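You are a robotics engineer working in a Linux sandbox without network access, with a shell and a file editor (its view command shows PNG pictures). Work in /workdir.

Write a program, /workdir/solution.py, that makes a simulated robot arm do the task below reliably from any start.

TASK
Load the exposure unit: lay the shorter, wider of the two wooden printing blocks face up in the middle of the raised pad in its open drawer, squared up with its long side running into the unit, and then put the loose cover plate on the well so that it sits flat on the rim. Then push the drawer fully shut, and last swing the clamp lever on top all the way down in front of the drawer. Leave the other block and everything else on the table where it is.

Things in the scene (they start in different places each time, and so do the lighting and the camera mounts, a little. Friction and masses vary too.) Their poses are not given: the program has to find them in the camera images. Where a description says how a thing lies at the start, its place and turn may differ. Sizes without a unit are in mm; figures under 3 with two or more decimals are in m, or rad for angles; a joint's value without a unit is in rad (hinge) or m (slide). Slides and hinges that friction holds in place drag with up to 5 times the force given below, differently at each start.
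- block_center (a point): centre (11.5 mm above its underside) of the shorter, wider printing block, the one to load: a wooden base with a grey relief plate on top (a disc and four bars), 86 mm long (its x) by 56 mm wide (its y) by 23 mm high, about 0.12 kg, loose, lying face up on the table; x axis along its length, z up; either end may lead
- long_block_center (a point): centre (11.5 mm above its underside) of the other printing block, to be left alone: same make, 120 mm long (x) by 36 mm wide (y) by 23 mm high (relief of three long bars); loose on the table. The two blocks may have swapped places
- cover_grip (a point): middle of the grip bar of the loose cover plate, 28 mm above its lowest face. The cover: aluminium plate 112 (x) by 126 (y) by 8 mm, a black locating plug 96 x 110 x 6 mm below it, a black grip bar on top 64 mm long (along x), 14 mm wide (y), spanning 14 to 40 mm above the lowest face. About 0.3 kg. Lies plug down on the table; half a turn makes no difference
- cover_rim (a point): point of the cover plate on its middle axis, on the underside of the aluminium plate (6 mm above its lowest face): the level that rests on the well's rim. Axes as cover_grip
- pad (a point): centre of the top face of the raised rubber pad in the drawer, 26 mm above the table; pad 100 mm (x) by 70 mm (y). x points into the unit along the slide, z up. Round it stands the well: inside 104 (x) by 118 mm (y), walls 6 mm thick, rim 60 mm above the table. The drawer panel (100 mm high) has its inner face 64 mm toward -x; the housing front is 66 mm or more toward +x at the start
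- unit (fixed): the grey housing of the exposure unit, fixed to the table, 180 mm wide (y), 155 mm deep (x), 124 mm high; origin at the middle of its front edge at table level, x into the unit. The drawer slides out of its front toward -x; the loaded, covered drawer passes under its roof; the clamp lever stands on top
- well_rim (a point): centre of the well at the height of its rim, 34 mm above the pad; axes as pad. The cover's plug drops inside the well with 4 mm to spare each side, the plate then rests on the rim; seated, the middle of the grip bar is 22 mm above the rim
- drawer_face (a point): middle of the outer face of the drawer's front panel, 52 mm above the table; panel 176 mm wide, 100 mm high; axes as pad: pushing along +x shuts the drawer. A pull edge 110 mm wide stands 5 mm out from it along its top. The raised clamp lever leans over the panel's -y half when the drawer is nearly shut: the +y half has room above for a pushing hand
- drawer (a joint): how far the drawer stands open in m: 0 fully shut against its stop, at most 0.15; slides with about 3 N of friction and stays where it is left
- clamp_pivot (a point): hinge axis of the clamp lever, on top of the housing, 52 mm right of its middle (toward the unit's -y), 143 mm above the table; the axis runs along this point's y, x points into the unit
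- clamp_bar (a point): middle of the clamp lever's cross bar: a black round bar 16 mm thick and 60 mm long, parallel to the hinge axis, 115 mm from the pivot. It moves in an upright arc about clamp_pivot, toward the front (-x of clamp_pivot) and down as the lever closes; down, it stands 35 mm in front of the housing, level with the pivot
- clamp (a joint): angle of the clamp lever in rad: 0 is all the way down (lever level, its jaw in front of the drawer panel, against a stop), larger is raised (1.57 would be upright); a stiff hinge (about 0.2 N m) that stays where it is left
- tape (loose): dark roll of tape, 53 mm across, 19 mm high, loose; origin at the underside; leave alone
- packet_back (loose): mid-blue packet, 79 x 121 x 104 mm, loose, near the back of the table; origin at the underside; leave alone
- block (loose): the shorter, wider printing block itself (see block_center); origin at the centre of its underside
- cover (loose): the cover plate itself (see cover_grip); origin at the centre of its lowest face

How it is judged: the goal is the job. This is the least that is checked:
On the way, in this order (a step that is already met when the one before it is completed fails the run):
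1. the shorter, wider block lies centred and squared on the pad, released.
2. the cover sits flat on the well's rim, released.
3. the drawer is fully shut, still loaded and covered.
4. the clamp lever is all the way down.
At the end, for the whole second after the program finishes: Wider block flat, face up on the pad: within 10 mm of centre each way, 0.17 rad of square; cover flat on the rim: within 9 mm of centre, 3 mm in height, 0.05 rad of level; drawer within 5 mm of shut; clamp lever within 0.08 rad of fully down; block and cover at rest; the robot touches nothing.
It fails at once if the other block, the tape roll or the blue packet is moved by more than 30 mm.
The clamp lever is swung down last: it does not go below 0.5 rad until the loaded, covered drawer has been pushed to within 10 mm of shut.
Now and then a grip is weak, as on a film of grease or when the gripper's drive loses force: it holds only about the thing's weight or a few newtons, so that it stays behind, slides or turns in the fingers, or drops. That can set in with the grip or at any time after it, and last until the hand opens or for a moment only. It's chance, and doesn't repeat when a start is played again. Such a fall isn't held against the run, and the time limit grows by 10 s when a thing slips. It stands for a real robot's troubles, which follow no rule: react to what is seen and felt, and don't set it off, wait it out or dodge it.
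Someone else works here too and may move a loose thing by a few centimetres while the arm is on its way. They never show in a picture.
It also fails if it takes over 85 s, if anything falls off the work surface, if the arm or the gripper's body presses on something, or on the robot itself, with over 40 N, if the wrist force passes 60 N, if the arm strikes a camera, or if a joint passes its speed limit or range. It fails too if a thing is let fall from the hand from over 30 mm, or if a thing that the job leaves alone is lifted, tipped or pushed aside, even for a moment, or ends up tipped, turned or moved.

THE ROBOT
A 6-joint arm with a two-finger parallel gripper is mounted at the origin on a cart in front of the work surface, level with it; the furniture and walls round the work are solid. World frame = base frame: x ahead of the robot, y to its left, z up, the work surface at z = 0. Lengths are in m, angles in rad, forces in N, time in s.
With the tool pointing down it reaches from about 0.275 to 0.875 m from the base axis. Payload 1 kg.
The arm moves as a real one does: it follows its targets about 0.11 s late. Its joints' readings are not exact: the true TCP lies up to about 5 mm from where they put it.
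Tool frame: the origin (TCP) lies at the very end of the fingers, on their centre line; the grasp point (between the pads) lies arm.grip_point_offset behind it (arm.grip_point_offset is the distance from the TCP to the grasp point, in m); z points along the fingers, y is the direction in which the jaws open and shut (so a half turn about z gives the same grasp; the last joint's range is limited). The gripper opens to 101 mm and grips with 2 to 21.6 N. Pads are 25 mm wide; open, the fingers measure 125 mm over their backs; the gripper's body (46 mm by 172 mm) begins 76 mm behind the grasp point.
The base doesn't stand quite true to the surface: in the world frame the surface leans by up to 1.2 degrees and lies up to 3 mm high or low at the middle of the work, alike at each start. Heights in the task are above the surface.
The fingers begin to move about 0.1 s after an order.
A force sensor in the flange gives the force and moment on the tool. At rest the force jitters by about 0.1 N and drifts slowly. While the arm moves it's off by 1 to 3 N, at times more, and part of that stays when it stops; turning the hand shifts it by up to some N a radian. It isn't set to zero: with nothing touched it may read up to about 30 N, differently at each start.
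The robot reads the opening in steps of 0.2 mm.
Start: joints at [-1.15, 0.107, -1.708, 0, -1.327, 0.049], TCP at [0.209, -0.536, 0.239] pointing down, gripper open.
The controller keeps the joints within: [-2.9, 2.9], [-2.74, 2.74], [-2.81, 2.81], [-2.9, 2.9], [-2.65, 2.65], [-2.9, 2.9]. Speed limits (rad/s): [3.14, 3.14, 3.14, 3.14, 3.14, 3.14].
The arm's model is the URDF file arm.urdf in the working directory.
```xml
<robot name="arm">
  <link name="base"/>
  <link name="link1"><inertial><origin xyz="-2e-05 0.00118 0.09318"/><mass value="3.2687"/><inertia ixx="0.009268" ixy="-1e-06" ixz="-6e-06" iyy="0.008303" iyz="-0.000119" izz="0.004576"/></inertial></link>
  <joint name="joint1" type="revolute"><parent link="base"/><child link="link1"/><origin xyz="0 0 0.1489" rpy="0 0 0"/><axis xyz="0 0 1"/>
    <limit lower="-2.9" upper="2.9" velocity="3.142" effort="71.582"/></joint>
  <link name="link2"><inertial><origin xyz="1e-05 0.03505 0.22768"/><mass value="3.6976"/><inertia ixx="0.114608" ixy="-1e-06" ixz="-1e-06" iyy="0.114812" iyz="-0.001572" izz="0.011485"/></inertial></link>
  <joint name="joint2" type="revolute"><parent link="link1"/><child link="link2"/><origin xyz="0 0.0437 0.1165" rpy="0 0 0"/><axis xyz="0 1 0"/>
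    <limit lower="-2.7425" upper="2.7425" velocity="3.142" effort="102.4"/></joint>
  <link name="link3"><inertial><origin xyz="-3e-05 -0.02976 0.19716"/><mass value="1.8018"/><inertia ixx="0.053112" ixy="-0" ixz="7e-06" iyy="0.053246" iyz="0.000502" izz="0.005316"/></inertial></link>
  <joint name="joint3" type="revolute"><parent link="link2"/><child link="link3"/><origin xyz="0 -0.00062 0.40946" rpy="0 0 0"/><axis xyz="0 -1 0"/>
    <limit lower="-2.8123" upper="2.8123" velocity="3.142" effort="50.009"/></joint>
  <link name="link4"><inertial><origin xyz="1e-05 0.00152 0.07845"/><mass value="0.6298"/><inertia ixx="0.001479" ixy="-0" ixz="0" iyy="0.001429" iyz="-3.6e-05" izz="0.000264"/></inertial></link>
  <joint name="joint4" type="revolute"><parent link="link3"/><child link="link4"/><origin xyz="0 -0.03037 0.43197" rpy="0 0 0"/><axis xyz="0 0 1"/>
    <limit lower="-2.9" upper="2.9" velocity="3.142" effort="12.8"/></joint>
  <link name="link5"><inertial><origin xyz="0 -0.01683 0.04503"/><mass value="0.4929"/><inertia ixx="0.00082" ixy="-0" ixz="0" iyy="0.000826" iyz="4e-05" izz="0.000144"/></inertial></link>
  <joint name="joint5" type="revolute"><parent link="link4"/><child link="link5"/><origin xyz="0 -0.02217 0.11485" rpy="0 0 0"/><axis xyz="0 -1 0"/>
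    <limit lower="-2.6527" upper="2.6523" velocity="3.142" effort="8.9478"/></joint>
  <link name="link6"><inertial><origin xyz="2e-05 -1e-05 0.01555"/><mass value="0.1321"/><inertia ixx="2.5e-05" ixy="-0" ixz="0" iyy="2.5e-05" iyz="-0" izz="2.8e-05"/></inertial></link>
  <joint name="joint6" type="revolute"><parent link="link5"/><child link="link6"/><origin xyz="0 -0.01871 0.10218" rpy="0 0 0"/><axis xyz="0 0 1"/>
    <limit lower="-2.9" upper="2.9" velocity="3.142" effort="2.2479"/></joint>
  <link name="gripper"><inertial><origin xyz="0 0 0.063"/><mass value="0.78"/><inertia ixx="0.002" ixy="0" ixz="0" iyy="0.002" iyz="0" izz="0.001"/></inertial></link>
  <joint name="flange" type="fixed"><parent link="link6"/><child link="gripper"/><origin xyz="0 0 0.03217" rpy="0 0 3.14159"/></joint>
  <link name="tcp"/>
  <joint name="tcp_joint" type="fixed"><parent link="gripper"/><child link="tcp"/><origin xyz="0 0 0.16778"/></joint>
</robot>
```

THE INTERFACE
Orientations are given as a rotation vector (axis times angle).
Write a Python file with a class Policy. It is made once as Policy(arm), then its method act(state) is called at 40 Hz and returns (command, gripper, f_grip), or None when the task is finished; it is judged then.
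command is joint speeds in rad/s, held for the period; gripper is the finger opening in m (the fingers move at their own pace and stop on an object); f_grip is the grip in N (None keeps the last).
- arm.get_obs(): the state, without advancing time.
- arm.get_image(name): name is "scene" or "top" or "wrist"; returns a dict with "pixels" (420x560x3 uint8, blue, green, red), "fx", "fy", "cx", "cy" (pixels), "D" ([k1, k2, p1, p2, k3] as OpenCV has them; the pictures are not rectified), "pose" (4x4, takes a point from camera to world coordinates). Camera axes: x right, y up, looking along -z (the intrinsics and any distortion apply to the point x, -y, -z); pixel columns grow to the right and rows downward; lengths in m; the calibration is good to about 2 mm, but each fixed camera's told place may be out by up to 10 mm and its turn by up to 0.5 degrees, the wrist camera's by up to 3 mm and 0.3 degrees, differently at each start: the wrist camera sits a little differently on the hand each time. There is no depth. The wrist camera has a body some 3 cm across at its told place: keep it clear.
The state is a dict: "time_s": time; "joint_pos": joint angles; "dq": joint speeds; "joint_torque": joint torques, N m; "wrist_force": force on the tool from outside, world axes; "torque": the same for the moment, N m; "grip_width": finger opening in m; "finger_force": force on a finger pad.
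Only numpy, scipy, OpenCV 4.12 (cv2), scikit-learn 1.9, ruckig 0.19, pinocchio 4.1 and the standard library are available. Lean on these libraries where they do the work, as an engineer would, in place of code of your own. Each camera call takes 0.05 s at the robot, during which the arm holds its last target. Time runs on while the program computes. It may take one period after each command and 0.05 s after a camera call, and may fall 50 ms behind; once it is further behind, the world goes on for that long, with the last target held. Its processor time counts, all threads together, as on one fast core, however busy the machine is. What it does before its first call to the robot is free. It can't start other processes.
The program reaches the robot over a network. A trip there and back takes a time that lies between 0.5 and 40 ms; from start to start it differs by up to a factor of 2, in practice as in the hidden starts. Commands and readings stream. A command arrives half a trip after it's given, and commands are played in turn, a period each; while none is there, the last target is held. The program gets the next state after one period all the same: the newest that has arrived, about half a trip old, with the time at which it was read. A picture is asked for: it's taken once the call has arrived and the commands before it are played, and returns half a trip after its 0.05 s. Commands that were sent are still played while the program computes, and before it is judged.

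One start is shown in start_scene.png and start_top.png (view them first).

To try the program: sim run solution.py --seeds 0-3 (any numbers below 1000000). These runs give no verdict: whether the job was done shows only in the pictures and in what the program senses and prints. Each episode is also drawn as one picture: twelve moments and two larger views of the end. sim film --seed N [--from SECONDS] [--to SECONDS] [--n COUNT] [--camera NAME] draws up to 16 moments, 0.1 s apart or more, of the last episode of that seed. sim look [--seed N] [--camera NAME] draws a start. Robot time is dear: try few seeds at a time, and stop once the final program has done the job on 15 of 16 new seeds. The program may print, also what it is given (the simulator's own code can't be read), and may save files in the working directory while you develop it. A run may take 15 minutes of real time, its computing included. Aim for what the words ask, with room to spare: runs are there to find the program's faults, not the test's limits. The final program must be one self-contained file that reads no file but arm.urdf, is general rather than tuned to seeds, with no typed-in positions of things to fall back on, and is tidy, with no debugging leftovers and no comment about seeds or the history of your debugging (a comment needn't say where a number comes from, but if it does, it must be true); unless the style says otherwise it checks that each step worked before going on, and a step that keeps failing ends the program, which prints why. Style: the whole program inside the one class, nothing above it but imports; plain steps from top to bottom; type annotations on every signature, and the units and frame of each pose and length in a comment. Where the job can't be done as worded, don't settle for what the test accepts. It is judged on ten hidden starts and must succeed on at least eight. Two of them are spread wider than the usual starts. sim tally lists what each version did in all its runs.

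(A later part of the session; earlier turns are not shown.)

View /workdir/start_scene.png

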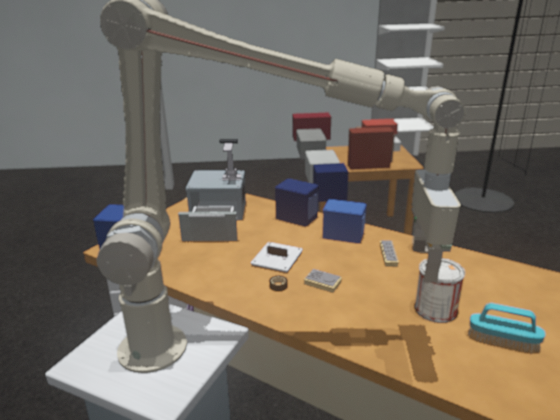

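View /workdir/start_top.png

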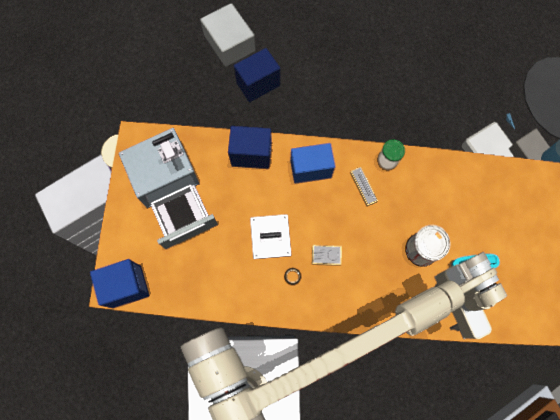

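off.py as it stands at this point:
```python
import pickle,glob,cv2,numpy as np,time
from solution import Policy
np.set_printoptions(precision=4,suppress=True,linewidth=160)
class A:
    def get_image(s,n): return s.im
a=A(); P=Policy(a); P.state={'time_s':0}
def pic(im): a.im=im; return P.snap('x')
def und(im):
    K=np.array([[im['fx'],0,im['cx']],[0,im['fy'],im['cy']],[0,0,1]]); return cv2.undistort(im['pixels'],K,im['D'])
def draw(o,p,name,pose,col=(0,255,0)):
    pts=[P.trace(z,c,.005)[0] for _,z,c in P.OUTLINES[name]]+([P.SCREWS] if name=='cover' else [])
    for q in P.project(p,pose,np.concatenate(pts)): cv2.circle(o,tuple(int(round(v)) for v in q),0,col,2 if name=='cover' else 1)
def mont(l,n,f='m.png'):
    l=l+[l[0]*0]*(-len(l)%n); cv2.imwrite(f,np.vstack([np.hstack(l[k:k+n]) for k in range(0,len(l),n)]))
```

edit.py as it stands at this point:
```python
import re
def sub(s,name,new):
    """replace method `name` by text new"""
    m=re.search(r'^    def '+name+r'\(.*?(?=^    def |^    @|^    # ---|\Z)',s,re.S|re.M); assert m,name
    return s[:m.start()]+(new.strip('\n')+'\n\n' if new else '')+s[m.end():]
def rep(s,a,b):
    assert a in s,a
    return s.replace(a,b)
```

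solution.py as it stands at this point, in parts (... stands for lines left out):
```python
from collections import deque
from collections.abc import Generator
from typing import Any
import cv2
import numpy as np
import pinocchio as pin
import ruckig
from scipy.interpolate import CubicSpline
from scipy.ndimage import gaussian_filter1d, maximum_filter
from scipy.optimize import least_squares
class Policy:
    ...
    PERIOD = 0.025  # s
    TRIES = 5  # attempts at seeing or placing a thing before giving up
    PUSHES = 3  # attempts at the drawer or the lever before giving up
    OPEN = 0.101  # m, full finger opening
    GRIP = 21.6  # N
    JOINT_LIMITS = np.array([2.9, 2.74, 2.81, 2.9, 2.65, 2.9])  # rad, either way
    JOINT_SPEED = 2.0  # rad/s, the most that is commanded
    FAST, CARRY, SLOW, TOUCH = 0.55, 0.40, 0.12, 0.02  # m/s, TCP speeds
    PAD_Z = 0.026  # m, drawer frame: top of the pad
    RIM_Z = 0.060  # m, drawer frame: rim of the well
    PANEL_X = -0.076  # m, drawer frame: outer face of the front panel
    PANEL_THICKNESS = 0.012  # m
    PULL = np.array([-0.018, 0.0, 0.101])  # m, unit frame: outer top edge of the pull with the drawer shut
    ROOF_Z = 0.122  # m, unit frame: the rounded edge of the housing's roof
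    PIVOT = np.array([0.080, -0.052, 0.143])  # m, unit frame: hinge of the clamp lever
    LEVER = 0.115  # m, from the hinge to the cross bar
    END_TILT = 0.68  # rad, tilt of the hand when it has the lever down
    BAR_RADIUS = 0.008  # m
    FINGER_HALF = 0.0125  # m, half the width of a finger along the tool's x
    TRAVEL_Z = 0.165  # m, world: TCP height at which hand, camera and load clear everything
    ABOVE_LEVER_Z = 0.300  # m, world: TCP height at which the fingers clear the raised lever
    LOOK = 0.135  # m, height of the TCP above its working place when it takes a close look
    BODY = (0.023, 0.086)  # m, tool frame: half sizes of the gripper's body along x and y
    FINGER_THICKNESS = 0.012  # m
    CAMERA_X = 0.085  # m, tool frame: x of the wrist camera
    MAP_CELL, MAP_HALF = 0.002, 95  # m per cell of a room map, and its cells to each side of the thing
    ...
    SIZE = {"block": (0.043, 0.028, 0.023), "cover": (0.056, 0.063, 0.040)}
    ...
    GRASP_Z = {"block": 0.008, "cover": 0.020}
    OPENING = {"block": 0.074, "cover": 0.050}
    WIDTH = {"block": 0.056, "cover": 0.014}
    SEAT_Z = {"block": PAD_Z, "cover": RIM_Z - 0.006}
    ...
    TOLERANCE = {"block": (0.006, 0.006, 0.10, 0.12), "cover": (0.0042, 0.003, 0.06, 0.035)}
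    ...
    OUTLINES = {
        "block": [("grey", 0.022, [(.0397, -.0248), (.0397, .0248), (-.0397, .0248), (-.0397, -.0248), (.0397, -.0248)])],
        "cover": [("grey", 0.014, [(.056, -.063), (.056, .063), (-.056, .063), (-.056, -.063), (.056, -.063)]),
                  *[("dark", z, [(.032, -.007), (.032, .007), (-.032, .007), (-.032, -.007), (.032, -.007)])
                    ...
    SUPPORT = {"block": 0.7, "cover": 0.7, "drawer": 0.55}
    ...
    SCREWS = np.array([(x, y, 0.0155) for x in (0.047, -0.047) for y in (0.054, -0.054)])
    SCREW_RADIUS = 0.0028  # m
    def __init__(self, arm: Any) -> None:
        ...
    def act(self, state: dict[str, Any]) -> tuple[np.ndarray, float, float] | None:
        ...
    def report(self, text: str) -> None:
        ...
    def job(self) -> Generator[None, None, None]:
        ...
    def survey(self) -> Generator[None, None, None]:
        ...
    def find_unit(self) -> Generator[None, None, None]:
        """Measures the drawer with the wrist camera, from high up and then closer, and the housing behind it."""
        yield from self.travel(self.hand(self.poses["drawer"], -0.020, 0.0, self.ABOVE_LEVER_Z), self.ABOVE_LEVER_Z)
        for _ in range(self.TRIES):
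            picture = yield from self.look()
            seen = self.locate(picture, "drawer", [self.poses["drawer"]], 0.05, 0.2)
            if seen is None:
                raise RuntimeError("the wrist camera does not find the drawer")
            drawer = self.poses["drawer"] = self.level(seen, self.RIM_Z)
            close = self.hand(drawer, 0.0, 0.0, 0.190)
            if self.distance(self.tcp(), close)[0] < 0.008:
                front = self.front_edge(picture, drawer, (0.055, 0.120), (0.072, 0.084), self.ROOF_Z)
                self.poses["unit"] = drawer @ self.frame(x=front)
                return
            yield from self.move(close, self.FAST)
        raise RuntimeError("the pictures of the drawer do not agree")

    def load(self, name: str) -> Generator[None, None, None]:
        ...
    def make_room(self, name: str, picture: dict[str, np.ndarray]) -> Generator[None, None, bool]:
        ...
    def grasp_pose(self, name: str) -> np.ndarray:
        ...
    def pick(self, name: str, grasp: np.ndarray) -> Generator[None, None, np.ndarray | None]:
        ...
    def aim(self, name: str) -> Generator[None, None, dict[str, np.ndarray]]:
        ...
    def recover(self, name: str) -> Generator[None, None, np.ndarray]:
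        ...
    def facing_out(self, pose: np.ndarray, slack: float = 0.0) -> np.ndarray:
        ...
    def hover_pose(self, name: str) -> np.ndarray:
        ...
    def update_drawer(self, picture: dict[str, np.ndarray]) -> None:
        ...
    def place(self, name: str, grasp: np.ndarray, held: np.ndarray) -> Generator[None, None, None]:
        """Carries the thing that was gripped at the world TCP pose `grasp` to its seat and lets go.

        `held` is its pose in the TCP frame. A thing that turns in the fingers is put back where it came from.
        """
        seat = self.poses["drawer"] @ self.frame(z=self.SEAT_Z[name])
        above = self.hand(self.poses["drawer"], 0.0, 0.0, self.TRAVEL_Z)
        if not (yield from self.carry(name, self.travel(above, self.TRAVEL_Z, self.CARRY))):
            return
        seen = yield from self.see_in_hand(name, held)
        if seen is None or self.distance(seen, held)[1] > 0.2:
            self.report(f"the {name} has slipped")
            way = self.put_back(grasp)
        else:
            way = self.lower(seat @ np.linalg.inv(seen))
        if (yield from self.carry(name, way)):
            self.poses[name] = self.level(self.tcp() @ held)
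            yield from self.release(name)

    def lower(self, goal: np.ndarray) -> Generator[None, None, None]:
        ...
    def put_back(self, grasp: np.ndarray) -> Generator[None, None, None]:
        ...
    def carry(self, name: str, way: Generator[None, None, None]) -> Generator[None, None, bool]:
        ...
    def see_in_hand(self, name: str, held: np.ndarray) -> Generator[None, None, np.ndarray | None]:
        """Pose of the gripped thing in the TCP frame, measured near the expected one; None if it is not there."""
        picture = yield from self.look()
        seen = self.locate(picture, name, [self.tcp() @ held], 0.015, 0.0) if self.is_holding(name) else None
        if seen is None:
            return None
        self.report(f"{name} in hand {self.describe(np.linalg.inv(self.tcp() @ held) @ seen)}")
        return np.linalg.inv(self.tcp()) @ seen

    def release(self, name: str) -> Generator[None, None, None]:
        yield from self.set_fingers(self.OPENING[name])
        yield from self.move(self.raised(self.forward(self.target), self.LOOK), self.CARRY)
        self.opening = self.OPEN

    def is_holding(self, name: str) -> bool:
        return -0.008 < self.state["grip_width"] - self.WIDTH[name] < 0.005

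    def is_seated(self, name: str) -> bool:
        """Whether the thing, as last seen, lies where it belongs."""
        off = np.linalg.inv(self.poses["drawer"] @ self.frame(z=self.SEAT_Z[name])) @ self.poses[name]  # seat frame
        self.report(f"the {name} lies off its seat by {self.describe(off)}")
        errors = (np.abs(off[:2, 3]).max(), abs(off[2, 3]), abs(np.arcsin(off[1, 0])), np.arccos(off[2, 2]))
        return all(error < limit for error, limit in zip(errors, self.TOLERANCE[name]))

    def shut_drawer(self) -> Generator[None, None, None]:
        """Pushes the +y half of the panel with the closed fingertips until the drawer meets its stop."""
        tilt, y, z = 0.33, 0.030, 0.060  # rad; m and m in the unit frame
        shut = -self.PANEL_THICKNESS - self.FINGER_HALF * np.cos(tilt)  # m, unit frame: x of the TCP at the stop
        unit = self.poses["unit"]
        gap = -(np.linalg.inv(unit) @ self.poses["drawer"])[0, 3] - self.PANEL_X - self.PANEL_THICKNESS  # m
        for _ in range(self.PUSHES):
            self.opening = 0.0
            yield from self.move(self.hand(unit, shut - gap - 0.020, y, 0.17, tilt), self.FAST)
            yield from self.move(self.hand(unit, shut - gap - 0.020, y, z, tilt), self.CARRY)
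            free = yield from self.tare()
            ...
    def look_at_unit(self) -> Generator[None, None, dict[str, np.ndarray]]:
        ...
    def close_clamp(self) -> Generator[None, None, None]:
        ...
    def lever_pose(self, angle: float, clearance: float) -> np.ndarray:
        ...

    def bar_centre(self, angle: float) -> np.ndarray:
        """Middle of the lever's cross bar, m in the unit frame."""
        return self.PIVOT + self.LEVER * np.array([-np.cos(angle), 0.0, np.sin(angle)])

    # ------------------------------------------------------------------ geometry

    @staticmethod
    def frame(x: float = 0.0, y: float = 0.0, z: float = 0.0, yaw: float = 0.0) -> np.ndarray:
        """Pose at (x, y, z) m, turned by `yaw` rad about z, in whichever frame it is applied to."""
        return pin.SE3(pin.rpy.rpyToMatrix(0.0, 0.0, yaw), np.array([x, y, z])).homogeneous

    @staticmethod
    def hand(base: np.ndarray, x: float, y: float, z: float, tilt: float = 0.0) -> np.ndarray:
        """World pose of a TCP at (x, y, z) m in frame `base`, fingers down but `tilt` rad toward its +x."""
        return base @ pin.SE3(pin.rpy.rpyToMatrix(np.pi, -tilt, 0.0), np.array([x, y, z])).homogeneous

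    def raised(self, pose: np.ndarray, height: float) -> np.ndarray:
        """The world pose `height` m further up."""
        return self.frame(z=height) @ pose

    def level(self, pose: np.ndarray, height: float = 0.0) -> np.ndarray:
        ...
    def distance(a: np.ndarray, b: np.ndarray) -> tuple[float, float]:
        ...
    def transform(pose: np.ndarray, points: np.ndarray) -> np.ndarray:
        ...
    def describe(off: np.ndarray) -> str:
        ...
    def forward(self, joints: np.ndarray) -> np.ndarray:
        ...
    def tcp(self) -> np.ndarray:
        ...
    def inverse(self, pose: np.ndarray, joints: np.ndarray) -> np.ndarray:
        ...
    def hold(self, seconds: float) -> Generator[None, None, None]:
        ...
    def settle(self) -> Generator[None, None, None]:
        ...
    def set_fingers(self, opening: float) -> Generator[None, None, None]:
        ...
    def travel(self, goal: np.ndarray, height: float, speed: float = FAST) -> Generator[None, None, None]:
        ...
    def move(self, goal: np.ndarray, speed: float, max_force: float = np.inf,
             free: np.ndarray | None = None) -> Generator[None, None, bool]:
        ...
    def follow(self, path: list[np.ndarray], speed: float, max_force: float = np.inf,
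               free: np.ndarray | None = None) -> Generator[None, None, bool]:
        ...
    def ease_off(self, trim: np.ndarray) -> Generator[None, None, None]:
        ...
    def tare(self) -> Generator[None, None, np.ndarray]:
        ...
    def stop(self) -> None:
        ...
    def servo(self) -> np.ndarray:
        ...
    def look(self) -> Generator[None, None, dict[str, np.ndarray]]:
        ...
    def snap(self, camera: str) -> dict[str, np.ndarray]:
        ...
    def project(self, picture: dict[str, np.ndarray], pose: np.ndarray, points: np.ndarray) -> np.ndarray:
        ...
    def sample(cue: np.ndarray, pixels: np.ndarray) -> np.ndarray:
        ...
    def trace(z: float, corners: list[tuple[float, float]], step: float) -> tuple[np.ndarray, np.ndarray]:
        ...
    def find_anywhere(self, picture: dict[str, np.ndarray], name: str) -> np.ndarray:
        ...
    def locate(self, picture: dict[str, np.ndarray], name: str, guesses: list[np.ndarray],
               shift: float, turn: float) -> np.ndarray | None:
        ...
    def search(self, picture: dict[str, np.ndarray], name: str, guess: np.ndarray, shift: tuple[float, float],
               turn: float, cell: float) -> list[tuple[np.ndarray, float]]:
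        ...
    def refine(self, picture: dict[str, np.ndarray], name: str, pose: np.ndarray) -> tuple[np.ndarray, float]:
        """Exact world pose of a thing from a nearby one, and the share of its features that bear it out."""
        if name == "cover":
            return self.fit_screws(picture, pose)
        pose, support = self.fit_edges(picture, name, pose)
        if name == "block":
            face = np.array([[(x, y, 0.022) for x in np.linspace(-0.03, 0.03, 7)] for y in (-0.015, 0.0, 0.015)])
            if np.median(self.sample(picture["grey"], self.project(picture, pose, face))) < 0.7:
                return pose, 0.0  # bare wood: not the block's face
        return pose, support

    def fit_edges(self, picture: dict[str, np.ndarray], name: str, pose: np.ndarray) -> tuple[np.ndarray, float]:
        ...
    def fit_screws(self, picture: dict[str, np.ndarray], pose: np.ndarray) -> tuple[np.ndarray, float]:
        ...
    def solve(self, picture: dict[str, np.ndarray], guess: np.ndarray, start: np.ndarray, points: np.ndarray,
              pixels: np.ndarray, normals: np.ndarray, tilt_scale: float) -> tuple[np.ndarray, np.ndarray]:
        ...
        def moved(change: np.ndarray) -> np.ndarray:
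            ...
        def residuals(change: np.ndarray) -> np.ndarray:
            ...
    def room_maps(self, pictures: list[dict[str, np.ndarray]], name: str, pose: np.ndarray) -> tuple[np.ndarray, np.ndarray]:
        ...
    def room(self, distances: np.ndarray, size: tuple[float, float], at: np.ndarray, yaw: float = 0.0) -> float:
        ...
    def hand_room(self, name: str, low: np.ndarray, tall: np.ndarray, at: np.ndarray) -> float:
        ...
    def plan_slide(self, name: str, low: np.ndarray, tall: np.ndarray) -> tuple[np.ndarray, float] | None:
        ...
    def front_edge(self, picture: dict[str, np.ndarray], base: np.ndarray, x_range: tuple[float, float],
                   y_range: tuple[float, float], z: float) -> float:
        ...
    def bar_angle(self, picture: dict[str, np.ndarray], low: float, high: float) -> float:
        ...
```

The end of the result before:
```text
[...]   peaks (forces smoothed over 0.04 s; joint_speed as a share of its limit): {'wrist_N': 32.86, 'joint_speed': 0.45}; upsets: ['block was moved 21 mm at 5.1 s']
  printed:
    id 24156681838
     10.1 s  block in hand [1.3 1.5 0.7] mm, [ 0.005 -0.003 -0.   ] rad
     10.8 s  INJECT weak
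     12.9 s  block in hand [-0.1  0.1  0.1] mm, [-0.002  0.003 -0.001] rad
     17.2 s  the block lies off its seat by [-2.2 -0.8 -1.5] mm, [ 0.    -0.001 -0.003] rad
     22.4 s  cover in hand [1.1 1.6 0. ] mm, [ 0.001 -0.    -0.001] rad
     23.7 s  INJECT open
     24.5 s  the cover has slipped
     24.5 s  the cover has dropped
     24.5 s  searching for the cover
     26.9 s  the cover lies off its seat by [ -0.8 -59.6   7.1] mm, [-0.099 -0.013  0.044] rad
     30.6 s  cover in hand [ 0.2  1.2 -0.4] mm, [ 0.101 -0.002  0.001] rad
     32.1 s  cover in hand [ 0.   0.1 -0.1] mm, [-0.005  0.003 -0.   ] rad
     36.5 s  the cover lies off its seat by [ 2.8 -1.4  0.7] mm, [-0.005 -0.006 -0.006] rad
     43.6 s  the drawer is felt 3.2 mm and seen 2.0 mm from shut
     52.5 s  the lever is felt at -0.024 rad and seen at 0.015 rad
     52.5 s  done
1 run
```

```bash
cd /workdir; python - <<'E'
from off import *
D=pickle.load(open('d/r24156699326.pkl','rb')); print(len(D['ims'])); E=pickle.load(open('d/r24156820056.pkl','rb'))
mont([und(i) for i in D['ims'][-5:]]+[und(i) for i in E['ims'][6:10]],3)
E
```

View /workdir/m.png

```text
11
```

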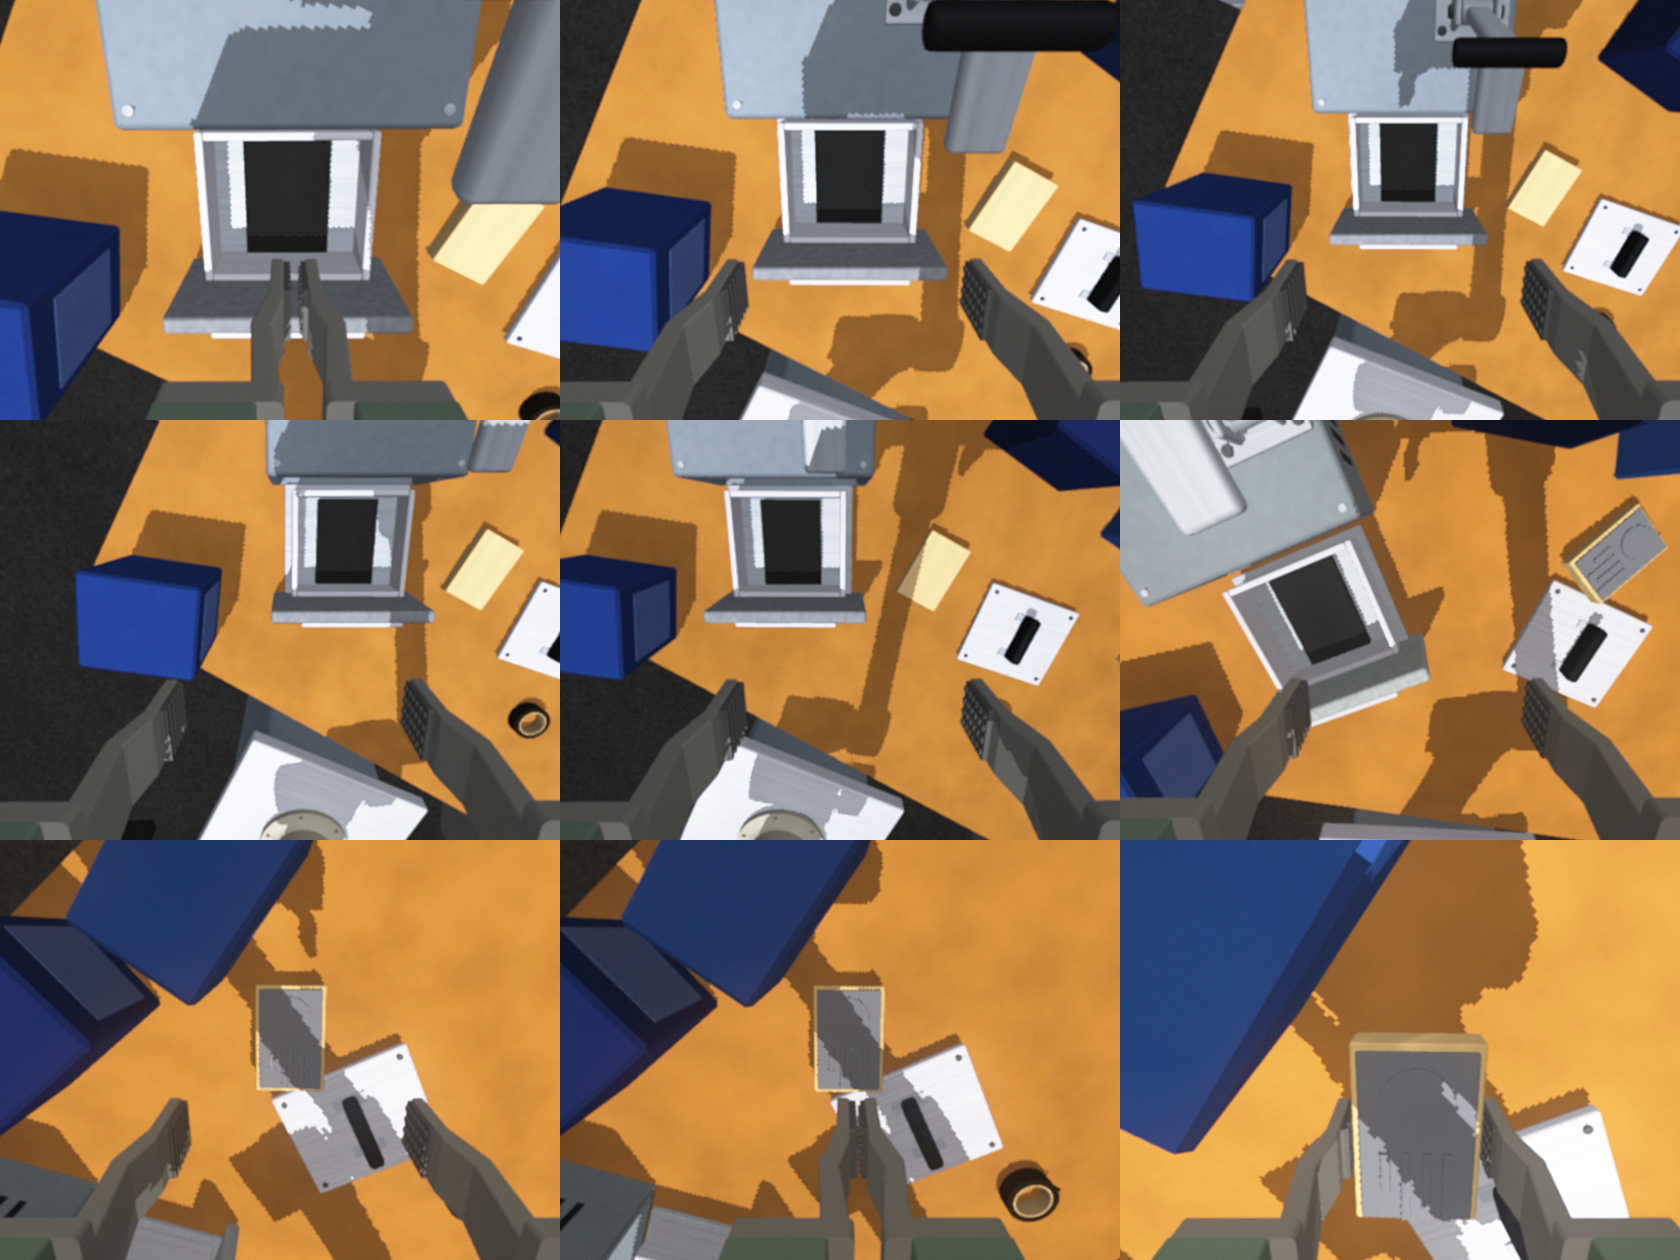

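```bash
cd /workdir; python - <<'E'
from edit import *
s=open('solution.py').read()
s=rep(s,'face))) < 0.7:','face))) < 0.8:')
s=rep(s,'[self.poses["drawer"]], 0.05, 0.2)','[self.poses["drawer"]], 0.07, 0.25)')
s=re.sub(r' *self\.report\(f"set down at.*\n','',s)
s=rep(s,'''        if seen is None:
            return None
        self.report(f"{name} in hand {self.describe(np.linalg.inv(self.tcp() @ held) @ seen)}")
        return np.linalg.inv(self.tcp()) @ seen
''','''        return None if seen is None else np.linalg.inv(self.tcp()) @ seen
''')
s=re.sub(r'    @staticmethod\n    def describe.*?\n\n','',s,flags=re.S)
s=sub(s,'is_seated','''
    def is_seated(self, name: str) -> bool:
        """Whether the thing, as last seen, lies where it belongs."""
        off = np.linalg.inv(self.seat(name)) @ self.poses[name]  # the thing in the seat's frame
        errors = (np.abs(off[:2, 3]).max(), abs(off[2, 3]), abs(np.arcsin(off[1, 0])), np.hypot(*off[:2, 2]))
        self.report(f"the {name} lies {1e3 * errors[0]:.1f} mm beside and {1e3 * off[2, 3]:.1f} mm above its seat, "
                    f"turned {errors[2]:.3f} rad and tilted {errors[3]:.3f} rad")
        return all(error < limit for error, limit in zip(errors, self.TOLERANCE[name]))

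    def seat(self, name: str) -> np.ndarray:
        """World pose at which a thing belongs."""
        return self.poses["drawer"] @ self.frame(z=self.SEAT_Z[name])
''')
s=rep(s,'''        seat = self.poses["drawer"] @ self.frame(z=self.SEAT_Z[name])
''','');s=rep(s,'self.lower(seat @','self.lower(self.seat(name) @')
open('solution.py','w').write(s)
E
cat solution.py; awk 'length>125' solution.py | wc -l
```

```text
from collections import deque
from collections.abc import Generator
from typing import Any

import cv2
import numpy as np
import pinocchio as pin
import ruckig
from scipy.interpolate import CubicSpline
from scipy.ndimage import gaussian_filter1d, maximum_filter
from scipy.optimize import least_squares


class Policy:
    """Loads the exposure unit: block on the pad, cover on the well, drawer shut, clamp down.

    Lengths are in m, angles in rad, forces in N and times in s. A pose is a 4x4 matrix in the
    world frame unless its comment names another. The frames of the things all have z up:
      block, cover: origin at the centre of the lowest face, x along the block or the grip bar
      drawer:       origin at table level under the centre of the pad, x into the unit
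      unit:         origin at table level in the middle of the housing's front edge, x inward
    Steps are generators: they set the joint target and the finger opening and yield once a period.
    """

    PERIOD = 0.025  # s
    TRIES = 5  # attempts at seeing or placing a thing before giving up
    PUSHES = 3  # attempts at the drawer or the lever before giving up
    OPEN = 0.101  # m, full finger opening
    GRIP = 21.6  # N
    JOINT_LIMITS = np.array([2.9, 2.74, 2.81, 2.9, 2.65, 2.9])  # rad, either way
    JOINT_SPEED = 2.0  # rad/s, the most that is commanded
    FAST, CARRY, SLOW, TOUCH = 0.55, 0.40, 0.12, 0.02  # m/s, TCP speeds

    PAD_Z = 0.026  # m, drawer frame: top of the pad
    RIM_Z = 0.060  # m, drawer frame: rim of the well
    PANEL_X = -0.076  # m, drawer frame: outer face of the front panel
    PANEL_THICKNESS = 0.012  # m
    PULL = np.array([-0.018, 0.0, 0.101])  # m, unit frame: outer top edge of the pull with the drawer shut
    ROOF_Z = 0.122  # m, unit frame: the rounded edge of the housing's roof
    PIVOT = np.array([0.080, -0.052, 0.143])  # m, unit frame: hinge of the clamp lever
    LEVER = 0.115  # m, from the hinge to the cross bar
    END_TILT = 0.68  # rad, tilt of the hand when it has the lever down
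    BAR_RADIUS = 0.008  # m
    FINGER_HALF = 0.0125  # m, half the width of a finger along the tool's x
    TRAVEL_Z = 0.165  # m, world: TCP height at which hand, camera and load clear everything
    ABOVE_LEVER_Z = 0.300  # m, world: TCP height at which the fingers clear the raised lever
    LOOK = 0.135  # m, height of the TCP above its working place when it takes a close look

    BODY = (0.023, 0.086)  # m, tool frame: half sizes of the gripper's body along x and y
    FINGER_THICKNESS = 0.012  # m
    CAMERA_X = 0.085  # m, tool frame: x of the wrist camera
    MAP_CELL, MAP_HALF = 0.002, 95  # m per cell of a room map, and its cells to each side of the thing

    # Per loose thing, in m: half length, half width and height of the box round it.
    SIZE = {"block": (0.043, 0.028, 0.023), "cover": (0.056, 0.063, 0.040)}
    # Per loose thing, in m: TCP height in the thing's frame, finger opening on the way in,
    # width when gripped, and height of the thing's origin in the drawer frame when it is placed.
    GRASP_Z = {"block": 0.008, "cover": 0.020}
    OPENING = {"block": 0.074, "cover": 0.050}
    WIDTH = {"block": 0.056, "cover": 0.014}
    SEAT_Z = {"block": PAD_Z, "cover": RIM_Z - 0.006}
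    # How far a placed thing may lie from its seat: m sideways, m in height, rad turn, rad tilt.
    TOLERANCE = {"block": (0.006, 0.006, 0.10, 0.12), "cover": (0.0042, 0.003, 0.06, 0.035)}

    # Outlines as (cue, z, corners (x, y)), in m in the thing's frame. The cue ("grey": without
    # the colour of wood, "dark": without light) is stronger to the left of the line than to its right.
    OUTLINES = {
        "block": [("grey", 0.022, [(.0397, -.0248), (.0397, .0248), (-.0397, .0248), (-.0397, -.0248), (.0397, -.0248)])],
        "cover": [("grey", 0.014, [(.056, -.063), (.056, .063), (-.056, .063), (-.056, -.063), (.056, -.063)]),
                  *[("dark", z, [(.032, -.007), (.032, .007), (-.032, .007), (-.032, -.007), (.032, -.007)])
                    for z in (0.028, 0.040)]],
        "drawer": [("dark", 0.026, [(.035, .035), (-.050, .035), (-.050, -.035), (.035, -.035)]),
                   ("dark", 0.060, [(.052, -.028), (.052, .028)]),
                   ("grey", 0.060, [(.055, .065), (-.030, .065)]),
                   ("grey", 0.060, [(-.030, -.065), (.055, -.065)]),
                   ("grey", 0.102, [(-.0805, .052), (-.0805, -.052)])],
        # Drawer frame: the pad, and the panel and the housing's sides wherever they stand out from the table.
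        "open unit": [("dark", 0.026, [(.050, -.035), (.050, .035), (-.050, .035), (-.050, -.035), (.050, -.035)]),
                      ("grey", 0.102, [(-.064, .088), (-.078, .088), (-.078, -.088), (-.064, -.088)]),
                      ("grey", 0.0, [(-.076, .088), (-.076, -.088)]),
                      *[("grey", z, [(.220, .090), (.090, .090)]) for z in (0.0, 0.122)],
                      *[("grey", z, [(.090, -.090), (.220, -.090)]) for z in (0.0, 0.122)]],
    }
    # Share of a thing's features that a picture must show for the thing to count as seen.
    SUPPORT = {"block": 0.7, "cover": 0.7, "drawer": 0.55}
    # m, cover frame: the four dark screw heads on the plate.
    SCREWS = np.array([(x, y, 0.0155) for x in (0.047, -0.047) for y in (0.054, -0.054)])
    SCREW_RADIUS = 0.0028  # m

    def __init__(self, arm: Any) -> None:
        cv2.setNumThreads(1)
        self.arm = arm
        self.model = pin.buildModelFromUrdf("arm.urdf")
        self.data = self.model.createData()
        self.tcp_id = self.model.getFrameId("tcp")
        self.state: dict[str, Any] = {}
        self.target = np.zeros(6)  # rad, where the steps want the joints
        self.recent: deque[np.ndarray] = deque(maxlen=13)  # rad, the targets over one swing of the arm's ringing
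        self.smoothed: deque[np.ndarray] = deque(maxlen=6)  # rad, their running means over the arm's lag
        self.trim = np.zeros(6)  # rad, added to the target to cancel the give of the joints
        self.sent = np.zeros(6)  # rad, what the commands so far add up to
        self.opening = self.OPEN  # m, ordered finger opening
        self.poses: dict[str, np.ndarray] = {}  # world pose of each thing as last seen
        self.steps = self.job()

    def act(self, state: dict[str, Any]) -> tuple[np.ndarray, float, float] | None:
        self.state = state
        try:
            next(self.steps)
            return self.servo(), self.opening, self.GRIP
        except StopIteration:
            self.report("done")
        except RuntimeError as error:
            self.report(f"giving up: {error}")
        return None

    def report(self, text: str) -> None:
        print(f"{self.state['time_s']:5.1f} s  {text}")

    # ------------------------------------------------------------------ the job

    def job(self) -> Generator[None, None, None]:
        yield from self.survey()
        yield from self.find_unit()
        yield from self.load("block")
        yield from self.load("cover")
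        yield from self.shut_drawer()
        yield from self.close_clamp()

    def survey(self) -> Generator[None, None, None]:
        """Finds the things roughly from above."""
        self.stop()
        self.sent = self.target
        picture = self.snap("top")
        self.poses["drawer"] = self.find_anywhere(picture, "open unit")
        self.poses["cover"] = self.facing_out(self.find_anywhere(picture, "cover"))
        self.poses["block"] = self.facing_out(self.find_anywhere(picture, "block"))
        yield

    def find_unit(self) -> Generator[None, None, None]:
        """Measures the drawer with the wrist camera, from high up and then closer, and the housing behind it."""
        yield from self.travel(self.hand(self.poses["drawer"], -0.020, 0.0, self.ABOVE_LEVER_Z), self.ABOVE_LEVER_Z)
        for _ in range(self.TRIES):
            picture = yield from self.look()
            seen = self.locate(picture, "drawer", [self.poses["drawer"]], 0.07, 0.25)
            if seen is None:
                raise RuntimeError("the wrist camera does not find the drawer")
            drawer = self.poses["drawer"] = self.level(seen, self.RIM_Z)
            close = self.hand(drawer, 0.0, 0.0, 0.190)
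            if self.distance(self.tcp(), close)[0] < 0.008:
                front = self.front_edge(picture, drawer, (0.055, 0.120), (0.072, 0.084), self.ROOF_Z)
                self.poses["unit"] = drawer @ self.frame(x=front)
                return
            yield from self.move(close, self.FAST)
        raise RuntimeError("the pictures of the drawer do not agree")

    def load(self, name: str) -> Generator[None, None, None]:
        """Puts the block or the cover in its place, again if it slips or ends up askew."""
        picture = yield from self.aim(name)
        for _ in range(self.TRIES):
            if not (yield from self.make_room(name, picture)):
                grasp = self.grasp_pose(name)
                held = yield from self.pick(name, grasp)
                if held is not None:
                    yield from self.place(name, grasp, held)
            picture = yield from self.aim(name)
            if self.is_seated(name):
                return
        raise RuntimeError(f"the {name} is not in its place after {self.TRIES} tries")

    def make_room(self, name: str, picture: dict[str, np.ndarray]) -> Generator[None, None, bool]:
        """If neighbours leave the hand no room, slides the thing clear with the fingertips and returns True."""
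        pose, here = self.level(self.poses[name]), np.zeros(2)
        on_table = pose[2, 3] < 0.012
        if not on_table or self.hand_room(name, *self.room_maps([picture], name, pose), here) > 0.004:
            return False
        yield from self.set_fingers(0.0)  # a second picture tells the hand's own fingers from clutter
        maps = self.room_maps([picture, self.snap("wrist")], name, pose)
        plan = self.plan_slide(name, *maps) if self.hand_room(name, *maps, here) <= 0.004 else None
        if plan is None:
            yield from self.set_fingers(self.OPENING[name])
            return False
        (x, y), yaw = plan
        self.report(f"sliding the {name} by {1e3 * np.hypot(x, y):.0f} mm to make room for the hand")
        top = self.hand(self.facing_out(pose @ self.frame(yaw=yaw)), 0.0, 0.0, self.SIZE[name][2])
        yield from self.move(self.raised(top, self.tcp()[2, 3] - top[2, 3]), self.FAST)
        free = yield from self.tare()
        if not (yield from self.move(self.raised(top, 0.012), self.SLOW, 8.0, free)):
            yield from self.move(self.raised(top, -0.010), self.TOUCH, 5.0, free)
        shift = self.frame(*pose[:3, :2] @ (x, y))
        if self.distance(self.tcp(), top)[0] < 0.006:
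            pressing, trim = self.raised(self.tcp(), -0.003), self.trim
            yield from self.move(pressing, self.TOUCH)
            yield from self.hold(0.3)
            yield from self.move(shift @ pressing, 0.05, 20.0, free)
            yield from self.ease_off(trim)
            self.poses[name] = shift @ pose
        yield from self.move(self.raised(self.forward(self.target), self.LOOK), self.CARRY)
        return True

    def grasp_pose(self, name: str) -> np.ndarray:
        """World pose of the TCP that grips a thing.

        The hand leans with a thing that clearly lies tilted, and leans back if its camera would come near the lever.
        """
        pose = self.poses[name] if self.poses[name][2, 2] < np.cos(0.1) else self.level(self.poses[name])
        x, y, _ = self.transform(np.linalg.inv(self.poses["unit"]) @ pose, np.array([self.CAMERA_X, 0.0, 0.0]))
        near_lever = -0.045 < x < 0.120 and abs(y - self.PIVOT[1]) < 0.036
        return self.hand(pose, 0.0, 0.0, self.GRASP_Z[name] + 0.002 * near_lever, 0.3 * near_lever)

    def pick(self, name: str, grasp: np.ndarray) -> Generator[None, None, np.ndarray | None]:
        """Grips a thing at the world TCP pose `grasp` and lifts it a little.

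        Returns the thing's pose in the TCP frame, or None with the hand open again if the grip is no good.
        """
        held = np.linalg.inv(grasp) @ self.poses[name]
        free = np.array(self.state["wrist_force"])
        self.opening = self.OPENING[name]
        yield from self.move(grasp @ self.frame(z=-0.110), self.CARRY)
        yield from self.move(grasp, 0.08, max_force=8.0, free=free)
        if self.distance(self.tcp(), grasp)[0] > 0.006:
            self.report(f"the hand met something on its way down to the {name}")
            yield from self.release(name)
            return None
        yield from self.set_fingers(0.0)
        if self.is_holding(name):
            yield from self.move(self.raised(grasp, 0.020), self.SLOW)
            seen = yield from self.see_in_hand(name, held)
            if seen is not None and self.state["finger_force"] > self.GRIP / 2:
                shift, turn = self.distance(seen, held)
                if abs(seen[2, 3] - held[2, 3]) < 0.004 and shift < 0.010 and turn < 0.2:
                    return seen
        self.report(f"the grip on the {name} is no good")
        if self.is_holding(name):
            yield from self.move(grasp, 0.03, max_force=8.0, free=free)
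        yield from self.release(name)
        return None

    def aim(self, name: str) -> Generator[None, None, dict[str, np.ndarray]]:
        """Hovers over a thing until it is seen right below the hand, notes its pose and returns the picture."""
        self.opening = self.OPEN
        yield from self.travel(self.hover_pose(name), self.TRAVEL_Z)
        for _ in range(self.TRIES):
            picture = yield from self.look()
            seen = self.locate(picture, name, [self.level(self.poses[name])], 0.08, np.pi / 2)
            self.poses[name] = self.facing_out(seen, 0.3) if seen is not None else (yield from self.recover(name))
            shift, turn = self.distance(self.tcp(), self.hover_pose(name))
            if seen is not None and shift < 0.012 and turn < 0.15:
                self.update_drawer(picture)
                return picture
            yield from self.travel(self.hover_pose(name), self.TRAVEL_Z)
        raise RuntimeError(f"the {name} is not seen clearly enough to grip it")

    def recover(self, name: str) -> Generator[None, None, np.ndarray]:
        """Searches widely from higher up for a thing that is not where it was. Returns its world pose."""
        self.report(f"searching for the {name}")
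        below = self.level(self.forward(self.target))
        below[2, 3] = 0.0
        guesses = [self.frame(*self.poses[name][:2, 3], z) for z in (0.0, 0.025, 0.055)]
        for x, y, z in ((0.0, 0.0, 0.24), (0.0, 0.0, 0.32), (-0.05, 0.07, 0.32), (-0.05, -0.07, 0.32)):  # m, from `below`
            yield from self.move(self.hand(below, x, y, z), self.FAST)
            self.opening = self.OPEN
            seen = self.locate((yield from self.look()), name, guesses, 0.22, np.pi / 2)
            if seen is not None:
< truncated lines 265-605 >
...  }

    def project(self, picture: dict[str, np.ndarray], pose: np.ndarray, points: np.ndarray) -> np.ndarray:
        """Pixels (column, row) of points given in m in the frame of a world pose."""
        rays = self.transform(picture["projection"] @ pose, points)
        return rays[..., :2] / rays[..., 2:]

    @staticmethod
    def sample(cue: np.ndarray, pixels: np.ndarray) -> np.ndarray:
        """Values of a cue at a two-dimensional array of pixels (column, row)."""
        return cv2.remap(cue, pixels.astype(np.float32), None, cv2.INTER_LINEAR, borderMode=cv2.BORDER_REPLICATE)

    @staticmethod
    def trace(z: float, corners: list[tuple[float, float]], step: float) -> tuple[np.ndarray, np.ndarray]:
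        """Points every `step` m along an outline and unit vectors to its left, in the thing's frame."""
        points, lefts = [], []
        for a, b in zip(np.array(corners[:-1]), np.array(corners[1:])):
            length = np.linalg.norm(b - a)
            for along in np.linspace(0.002, length - 0.002, max(2, round(length / step))):
                points.append((*(a + (b - a) * along / length), z))
                lefts.append(((a[1] - b[1]) / length, (b[0] - a[0]) / length, 0.0))
        return np.array(points), np.array(lefts)

    def find_anywhere(self, picture: dict[str, np.ndarray], name: str) -> np.ndarray:
        """Rough world pose of a thing on the table within the arm's reach, from the top camera."""
        pose, contrast = self.search(picture, name, self.frame(x=0.5), (0.32, 0.62), np.pi / 2, 0.004)[0]
        if contrast < 0.2:
            raise RuntimeError(f"the top camera does not find the {name}")
        return pose

    def locate(self, picture: dict[str, np.ndarray], name: str, guesses: list[np.ndarray],
               shift: float, turn: float) -> np.ndarray | None:
        """Exact world pose of a thing that lies within `shift` m and `turn` rad of one of some world poses."""
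        best, best_support = None, self.SUPPORT[name]
        for guess in guesses:
            for rough, _ in self.search(picture, name, guess, (shift, shift), turn, 0.002):
                pose, support = self.refine(picture, name, rough)
                if support > best_support:
                    best, best_support = pose, support
                if best_support > 0.9:
                    return best
        return best

    def search(self, picture: dict[str, np.ndarray], name: str, guess: np.ndarray, shift: tuple[float, float],
               turn: float, cell: float) -> list[tuple[np.ndarray, float]]:
        """Slides and turns a thing's outlines over the picture, redrawn flat in cells of `cell` m.

        Searches `shift` m along x and y of the world pose `guess` and `turn` rad about its z.
        Returns the best few world poses, each with the mean contrast across the outlines there.
        """
        outlines = [(cue, z, *self.trace(z, corners, cell)) for cue, z, corners in self.OUTLINES[name]]
        margin = int(max(np.linalg.norm(points[:, :2], axis=1).max() for _, _, points, _ in outlines) / cell) + 4
        half = np.round(np.array(shift) / cell).astype(int) + margin
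        planes = {}
        for cue, z, _, _ in outlines:
            cells = np.array([[cell, 0, -cell * half[0]], [0, cell, -cell * half[1]], [0, 0, z], [0, 0, 1]])
            planes[cue, z] = cv2.warpPerspective(picture[cue], picture["projection"] @ guess @ cells, tuple(2 * half + 1),
                                                 flags=cv2.WARP_INVERSE_MAP | cv2.INTER_LINEAR, borderMode=cv2.BORDER_REPLICATE)
        yaws, scores = np.linspace(-turn, turn, 2 * round(turn / 0.07) + 1), []
        for yaw in yaws:
            kernels = {key: np.zeros((2 * margin + 1, 2 * margin + 1), np.float32) for key in planes}
            for cue, z, points, lefts in outlines:
                for side in (1, -1):
                    at = self.transform(self.frame(yaw=yaw), points / cell + side * lefts)
                    column, row = np.round(at[:, :2]).astype(int).T + margin
                    np.add.at(kernels[cue, z], (row, column), side)
            scores.append(sum(cv2.matchTemplate(planes[key], kernels[key], cv2.TM_CCORR) for key in planes))
        best, best_yaw = np.max(scores, axis=0), yaws[np.argmax(scores, axis=0)]
        peaks = sorted(zip(*np.nonzero(best == maximum_filter(best, 9))), key=lambda peak: -best[peak])[:8]
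        count = sum(len(points) for _, _, points, _ in outlines)
        return [(guess @ self.frame(*cell * (np.flip(peak) + margin - half), 0.0, best_yaw[peak]), best[peak] / count)
                for peak in peaks]

    def refine(self, picture: dict[str, np.ndarray], name: str, pose: np.ndarray) -> tuple[np.ndarray, float]:
        """Exact world pose of a thing from a nearby one, and the share of its features that bear it out."""
        if name == "cover":
            return self.fit_screws(picture, pose)
        pose, support = self.fit_edges(picture, name, pose)
        if name == "block":
            face = np.array([[(x, y, 0.022) for x in np.linspace(-0.03, 0.03, 7)] for y in (-0.015, 0.0, 0.015)])
            if np.median(self.sample(picture["grey"], self.project(picture, pose, face))) < 0.8:
                return pose, 0.0  # bare wood: not the block's face
        return pose, support

    def fit_edges(self, picture: dict[str, np.ndarray], name: str, pose: np.ndarray) -> tuple[np.ndarray, float]:
        """Pulls a thing's outlines onto the nearest edges in the picture; world poses in and out."""
        outlines = [(cue, *self.trace(z, corners, 0.004)) for cue, z, corners in self.OUTLINES[name]]
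        guess = pose
        for reach in (10.0, 5.0, 3.0):  # pixels to each side
            offsets = np.arange(-reach, reach + 0.1, 0.2)
            matches = []
            for cue, points, lefts in outlines:
                pixels = self.project(picture, pose, points)
                along = self.project(picture, pose, points + 0.001 * np.cross(lefts, (0.0, 0.0, 1.0))) - pixels
                normals = along[:, ::-1] * (1.0, -1.0) / np.linalg.norm(along, axis=1, keepdims=True)
                profiles = self.sample(picture[cue], pixels[:, None] + offsets[:, None] * normals[:, None])
                slopes = gaussian_filter1d(profiles, 4.0, order=1, mode="nearest") / 0.2  # per pixel
                edges = pixels + offsets[slopes.argmax(axis=1), None] * normals
                matches.append([array[slopes.max(axis=1) > 0.025] for array in (points, edges, normals)])
            points, edges, normals = map(np.concatenate, zip(*matches))
            if len(points) < 12:
                return pose, 0.0
            pose, misfit = self.solve(picture, guess, pose, points, edges, normals, 0.004 if name == "drawer" else 0.015)
        return pose, np.sum(misfit < 1.0) / sum(len(points) for _, points, _ in outlines)

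    def fit_screws(self, picture: dict[str, np.ndarray], pose: np.ndarray) -> tuple[np.ndarray, float]:
        """Fits the cover to its screw heads, round which the light rises on every side; world poses in and out."""
        cell = 0.0005  # m
        across = cell * np.arange(-40, 41)
        grid = np.stack([*np.meshgrid(across, across), np.zeros((len(across), len(across)))], axis=-1)
        offsets = grid[30:-30, 30:-30, :2]
        radii = np.linalg.norm(offsets, axis=-1, keepdims=True)
        ring = np.exp(-((radii - self.SCREW_RADIUS) / 0.0008) ** 2)
        outward = (ring / ring.sum() * offsets / (radii + 1e-9)).astype(np.float32)
        points, spots = [], []
        for screw in self.SCREWS:
            pixels = self.project(picture, pose, screw + grid)
            light = cv2.GaussianBlur(np.log(1.05 - self.sample(picture["dark"], pixels)), (0, 0), 1.0)
            slope = np.stack(np.gradient(light)[::-1], axis=-1)
            slope /= np.linalg.norm(slope, axis=-1, keepdims=True) + 0.03
            roundness = cv2.filter2D(slope[..., 0], -1, outward[..., 0]) + cv2.filter2D(slope[..., 1], -1, outward[..., 1])
            _, peak, _, (column, row) = cv2.minMaxLoc(roundness)
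            if peak > 0.5:
                _, labels = cv2.connectedComponents((roundness > 0.7 * peak).astype(np.uint8))
                spot = labels == labels[row, column]
                points.append(screw)
                spots.append(np.average(pixels[spot], axis=0, weights=roundness[spot] - 0.7 * peak))
        if len(points) < 3:
            return pose, 0.0
        axes = np.tile(np.eye(2), (len(points), 1))
        fitted, misfit = self.solve(picture, pose, pose, np.repeat(points, 2, axis=0), np.repeat(spots, 2, axis=0), axes, 0.2)
        shift, turn = self.distance(fitted, pose)
        if misfit.max() > 1.5 or (len(points) == 3 and (shift > 0.015 or turn > 0.2)):  # any three spots fit some pose
            return pose, 0.0
        return fitted, len(points) / len(self.SCREWS)

    def solve(self, picture: dict[str, np.ndarray], guess: np.ndarray, start: np.ndarray, points: np.ndarray,
              pixels: np.ndarray, normals: np.ndarray, tilt_scale: float) -> tuple[np.ndarray, np.ndarray]:
        """World pose, near `start`, at which a thing's points (m, its frame) meet `pixels` along `normals`.

        Tilting `tilt_scale` rad away from `guess` costs as much as one pixel. Also returns the misfits in pixels.
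        """
        def moved(change: np.ndarray) -> np.ndarray:
            return start @ pin.SE3(pin.exp3(change[3:]), change[:3]).homogeneous

        def residuals(change: np.ndarray) -> np.ndarray:
            pose = moved(change)
            misfit = np.sum((self.project(picture, pose, points) - pixels) * normals, axis=1)
            return np.r_[misfit, guess[:3, 2] @ pose[:3, :2] / tilt_scale]

        scale = [0.001] * 3 + [0.02] * 3
        result = least_squares(residuals, np.zeros(6), loss="soft_l1", f_scale=0.5, x_scale=scale, ftol=1e-4)
        return moved(result.x), np.abs(result.fun[:-2])

    def room_maps(self, pictures: list[dict[str, np.ndarray]], name: str, pose: np.ndarray) -> tuple[np.ndarray, np.ndarray]:
        """Distances (m) to the nearest neighbour and the nearest tall one, on a grid round a thing at a world pose.

        Clutter counts where all the pictures show it; it is tall where it is seen at every height over a place.
        """
        length, width, _ = self.SIZE[name]
        box = np.array([(x, y, z) for x in (-length, length) for y in (-width, width) for z in (0.0, 0.023)]) * (1.06, 1.06, 1.0)
        x, y = np.meshgrid(*2 * [self.MAP_CELL * np.arange(-self.MAP_HALF, self.MAP_HALF + 1)])
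        layers = np.ones((4, *x.shape), np.uint8)
        for picture in pictures:
            itself = cv2.convexHull(np.round(self.project(picture, pose, box)).astype(np.int32))
            clutter = cv2.fillConvexPoly(picture["clutter"].copy(), itself, 0)
            for layer, z in zip(layers, (0.018, 0.005, 0.050, 0.095)):
                layer &= self.sample(clutter, self.project(picture, pose, np.dstack([x, y, np.full_like(x, z)])))
        taken = [cv2.morphologyEx(layer, cv2.MORPH_OPEN, np.ones((2, 2))) for layer in (layers[0], layers[1:].min(axis=0))]
        low, tall = (self.MAP_CELL * cv2.distanceTransform(1 - layer, cv2.DIST_L2, 5) for layer in taken)
        return low, tall

    def room(self, distances: np.ndarray, size: tuple[float, float], at: np.ndarray, yaw: float = 0.0) -> float:
        """Least value (m) of a room map under a rectangle: half sizes (m), centre (m), turn (rad), thing's frame."""
        u, v = np.meshgrid(np.linspace(-size[0], size[0], 25), np.linspace(-size[1], size[1], 45))
        points = self.transform(self.frame(*at, 0.0, yaw), np.dstack([u, v, np.zeros_like(u)]))
        return self.sample(distances, points[..., :2] / self.MAP_CELL + self.MAP_HALF).min()

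    def hand_room(self, name: str, low: np.ndarray, tall: np.ndarray, at: np.ndarray) -> float:
        """Room (m) that the hand has to spare when it grips the thing at (x, y) `at` m in the maps' frame."""
        fingers = (self.FINGER_HALF, self.OPENING[name] / 2 + self.FINGER_THICKNESS)
        bare_wood = 0.004  # m of the other block that reach beyond its grey plate
        return min(self.room(low, fingers, at) - bare_wood, self.room(tall, self.BODY, at))

    def plan_slide(self, name: str, low: np.ndarray, tall: np.ndarray) -> tuple[np.ndarray, float] | None:
        """The shortest slide (x, y in m) that frees a thing, and a turn of the hand for it (rad), in its frame."""
        size, here = self.SIZE[name][:2], np.zeros(2)
        least = min(0.008, self.room(low, size, here) - 0.001)  # m, a slide may not come closer to anything
        for reach in np.arange(0.020, 0.081, 0.010):
            slides = [reach * np.array([np.cos(angle), np.sin(angle)]) for angle in np.arange(24) * np.pi / 12]
            slides = [slide for slide in slides if self.room(low, size, slide) > 0.008
                      and all(self.room(low, size, share * slide) > least for share in (0.1, 0.25, 0.5, 0.75))]
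            slide = max(slides, key=lambda slide: self.hand_room(name, low, tall, slide), default=None)
            if slide is not None and self.hand_room(name, low, tall, slide) > 0.014:
                return slide, max(np.pi / 4 * np.array([0, 1, -1, 2]), key=lambda yaw: min(
                    0.015, self.room(tall, self.BODY, here, yaw), self.room(tall, self.BODY, slide, yaw)))
        return None

    def front_edge(self, picture: dict[str, np.ndarray], base: np.ndarray, x_range: tuple[float, float],
                   y_range: tuple[float, float], z: float) -> float:
        """x (m) at which a grey edge along y, at height `z` m, stands out from the table; all in frame `base`."""
        xs = np.arange(*x_range, 0.0005)
        points = np.array([[(x, y, z) for y in np.linspace(*y_range, 15)] for x in xs])
        profile = self.sample(picture["grey"], self.project(picture, base, points)).mean(axis=1)
        return xs[gaussian_filter1d(profile, 2.0, order=1, mode="nearest").argmax()]

    def bar_angle(self, picture: dict[str, np.ndarray], low: float, high: float) -> float:
        """Angle of the lever, between `low` and `high` rad, at which a dark stripe lies along its cross bar."""
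        unit, angles = self.poses["unit"], np.arange(low, high, 0.005)
        along = np.outer(np.linspace(-0.026, 0.026, 14), (0.0, 1.0, 0.0))
        axis = np.array([self.bar_centre(angle) + along for angle in angles])
        camera = np.linalg.solve((picture["projection"] @ unit)[:, :3], -(picture["projection"] @ unit)[:, 3])
        across = np.cross(axis - camera, (0.0, 1.0, 0.0))
        across *= self.BAR_RADIUS / np.linalg.norm(across, axis=-1, keepdims=True)
        light = {k: np.log(1.05 - self.sample(picture["dark"], self.project(picture, unit, axis + k * across))).mean(axis=1)
                 for k in (-1.2, -0.8, 0.0, 0.8, 1.2)}
        return angles[np.argmax(light[-1.2] + light[1.2] - light[-0.8] - light[0.8] - light[0.0])]
5
```

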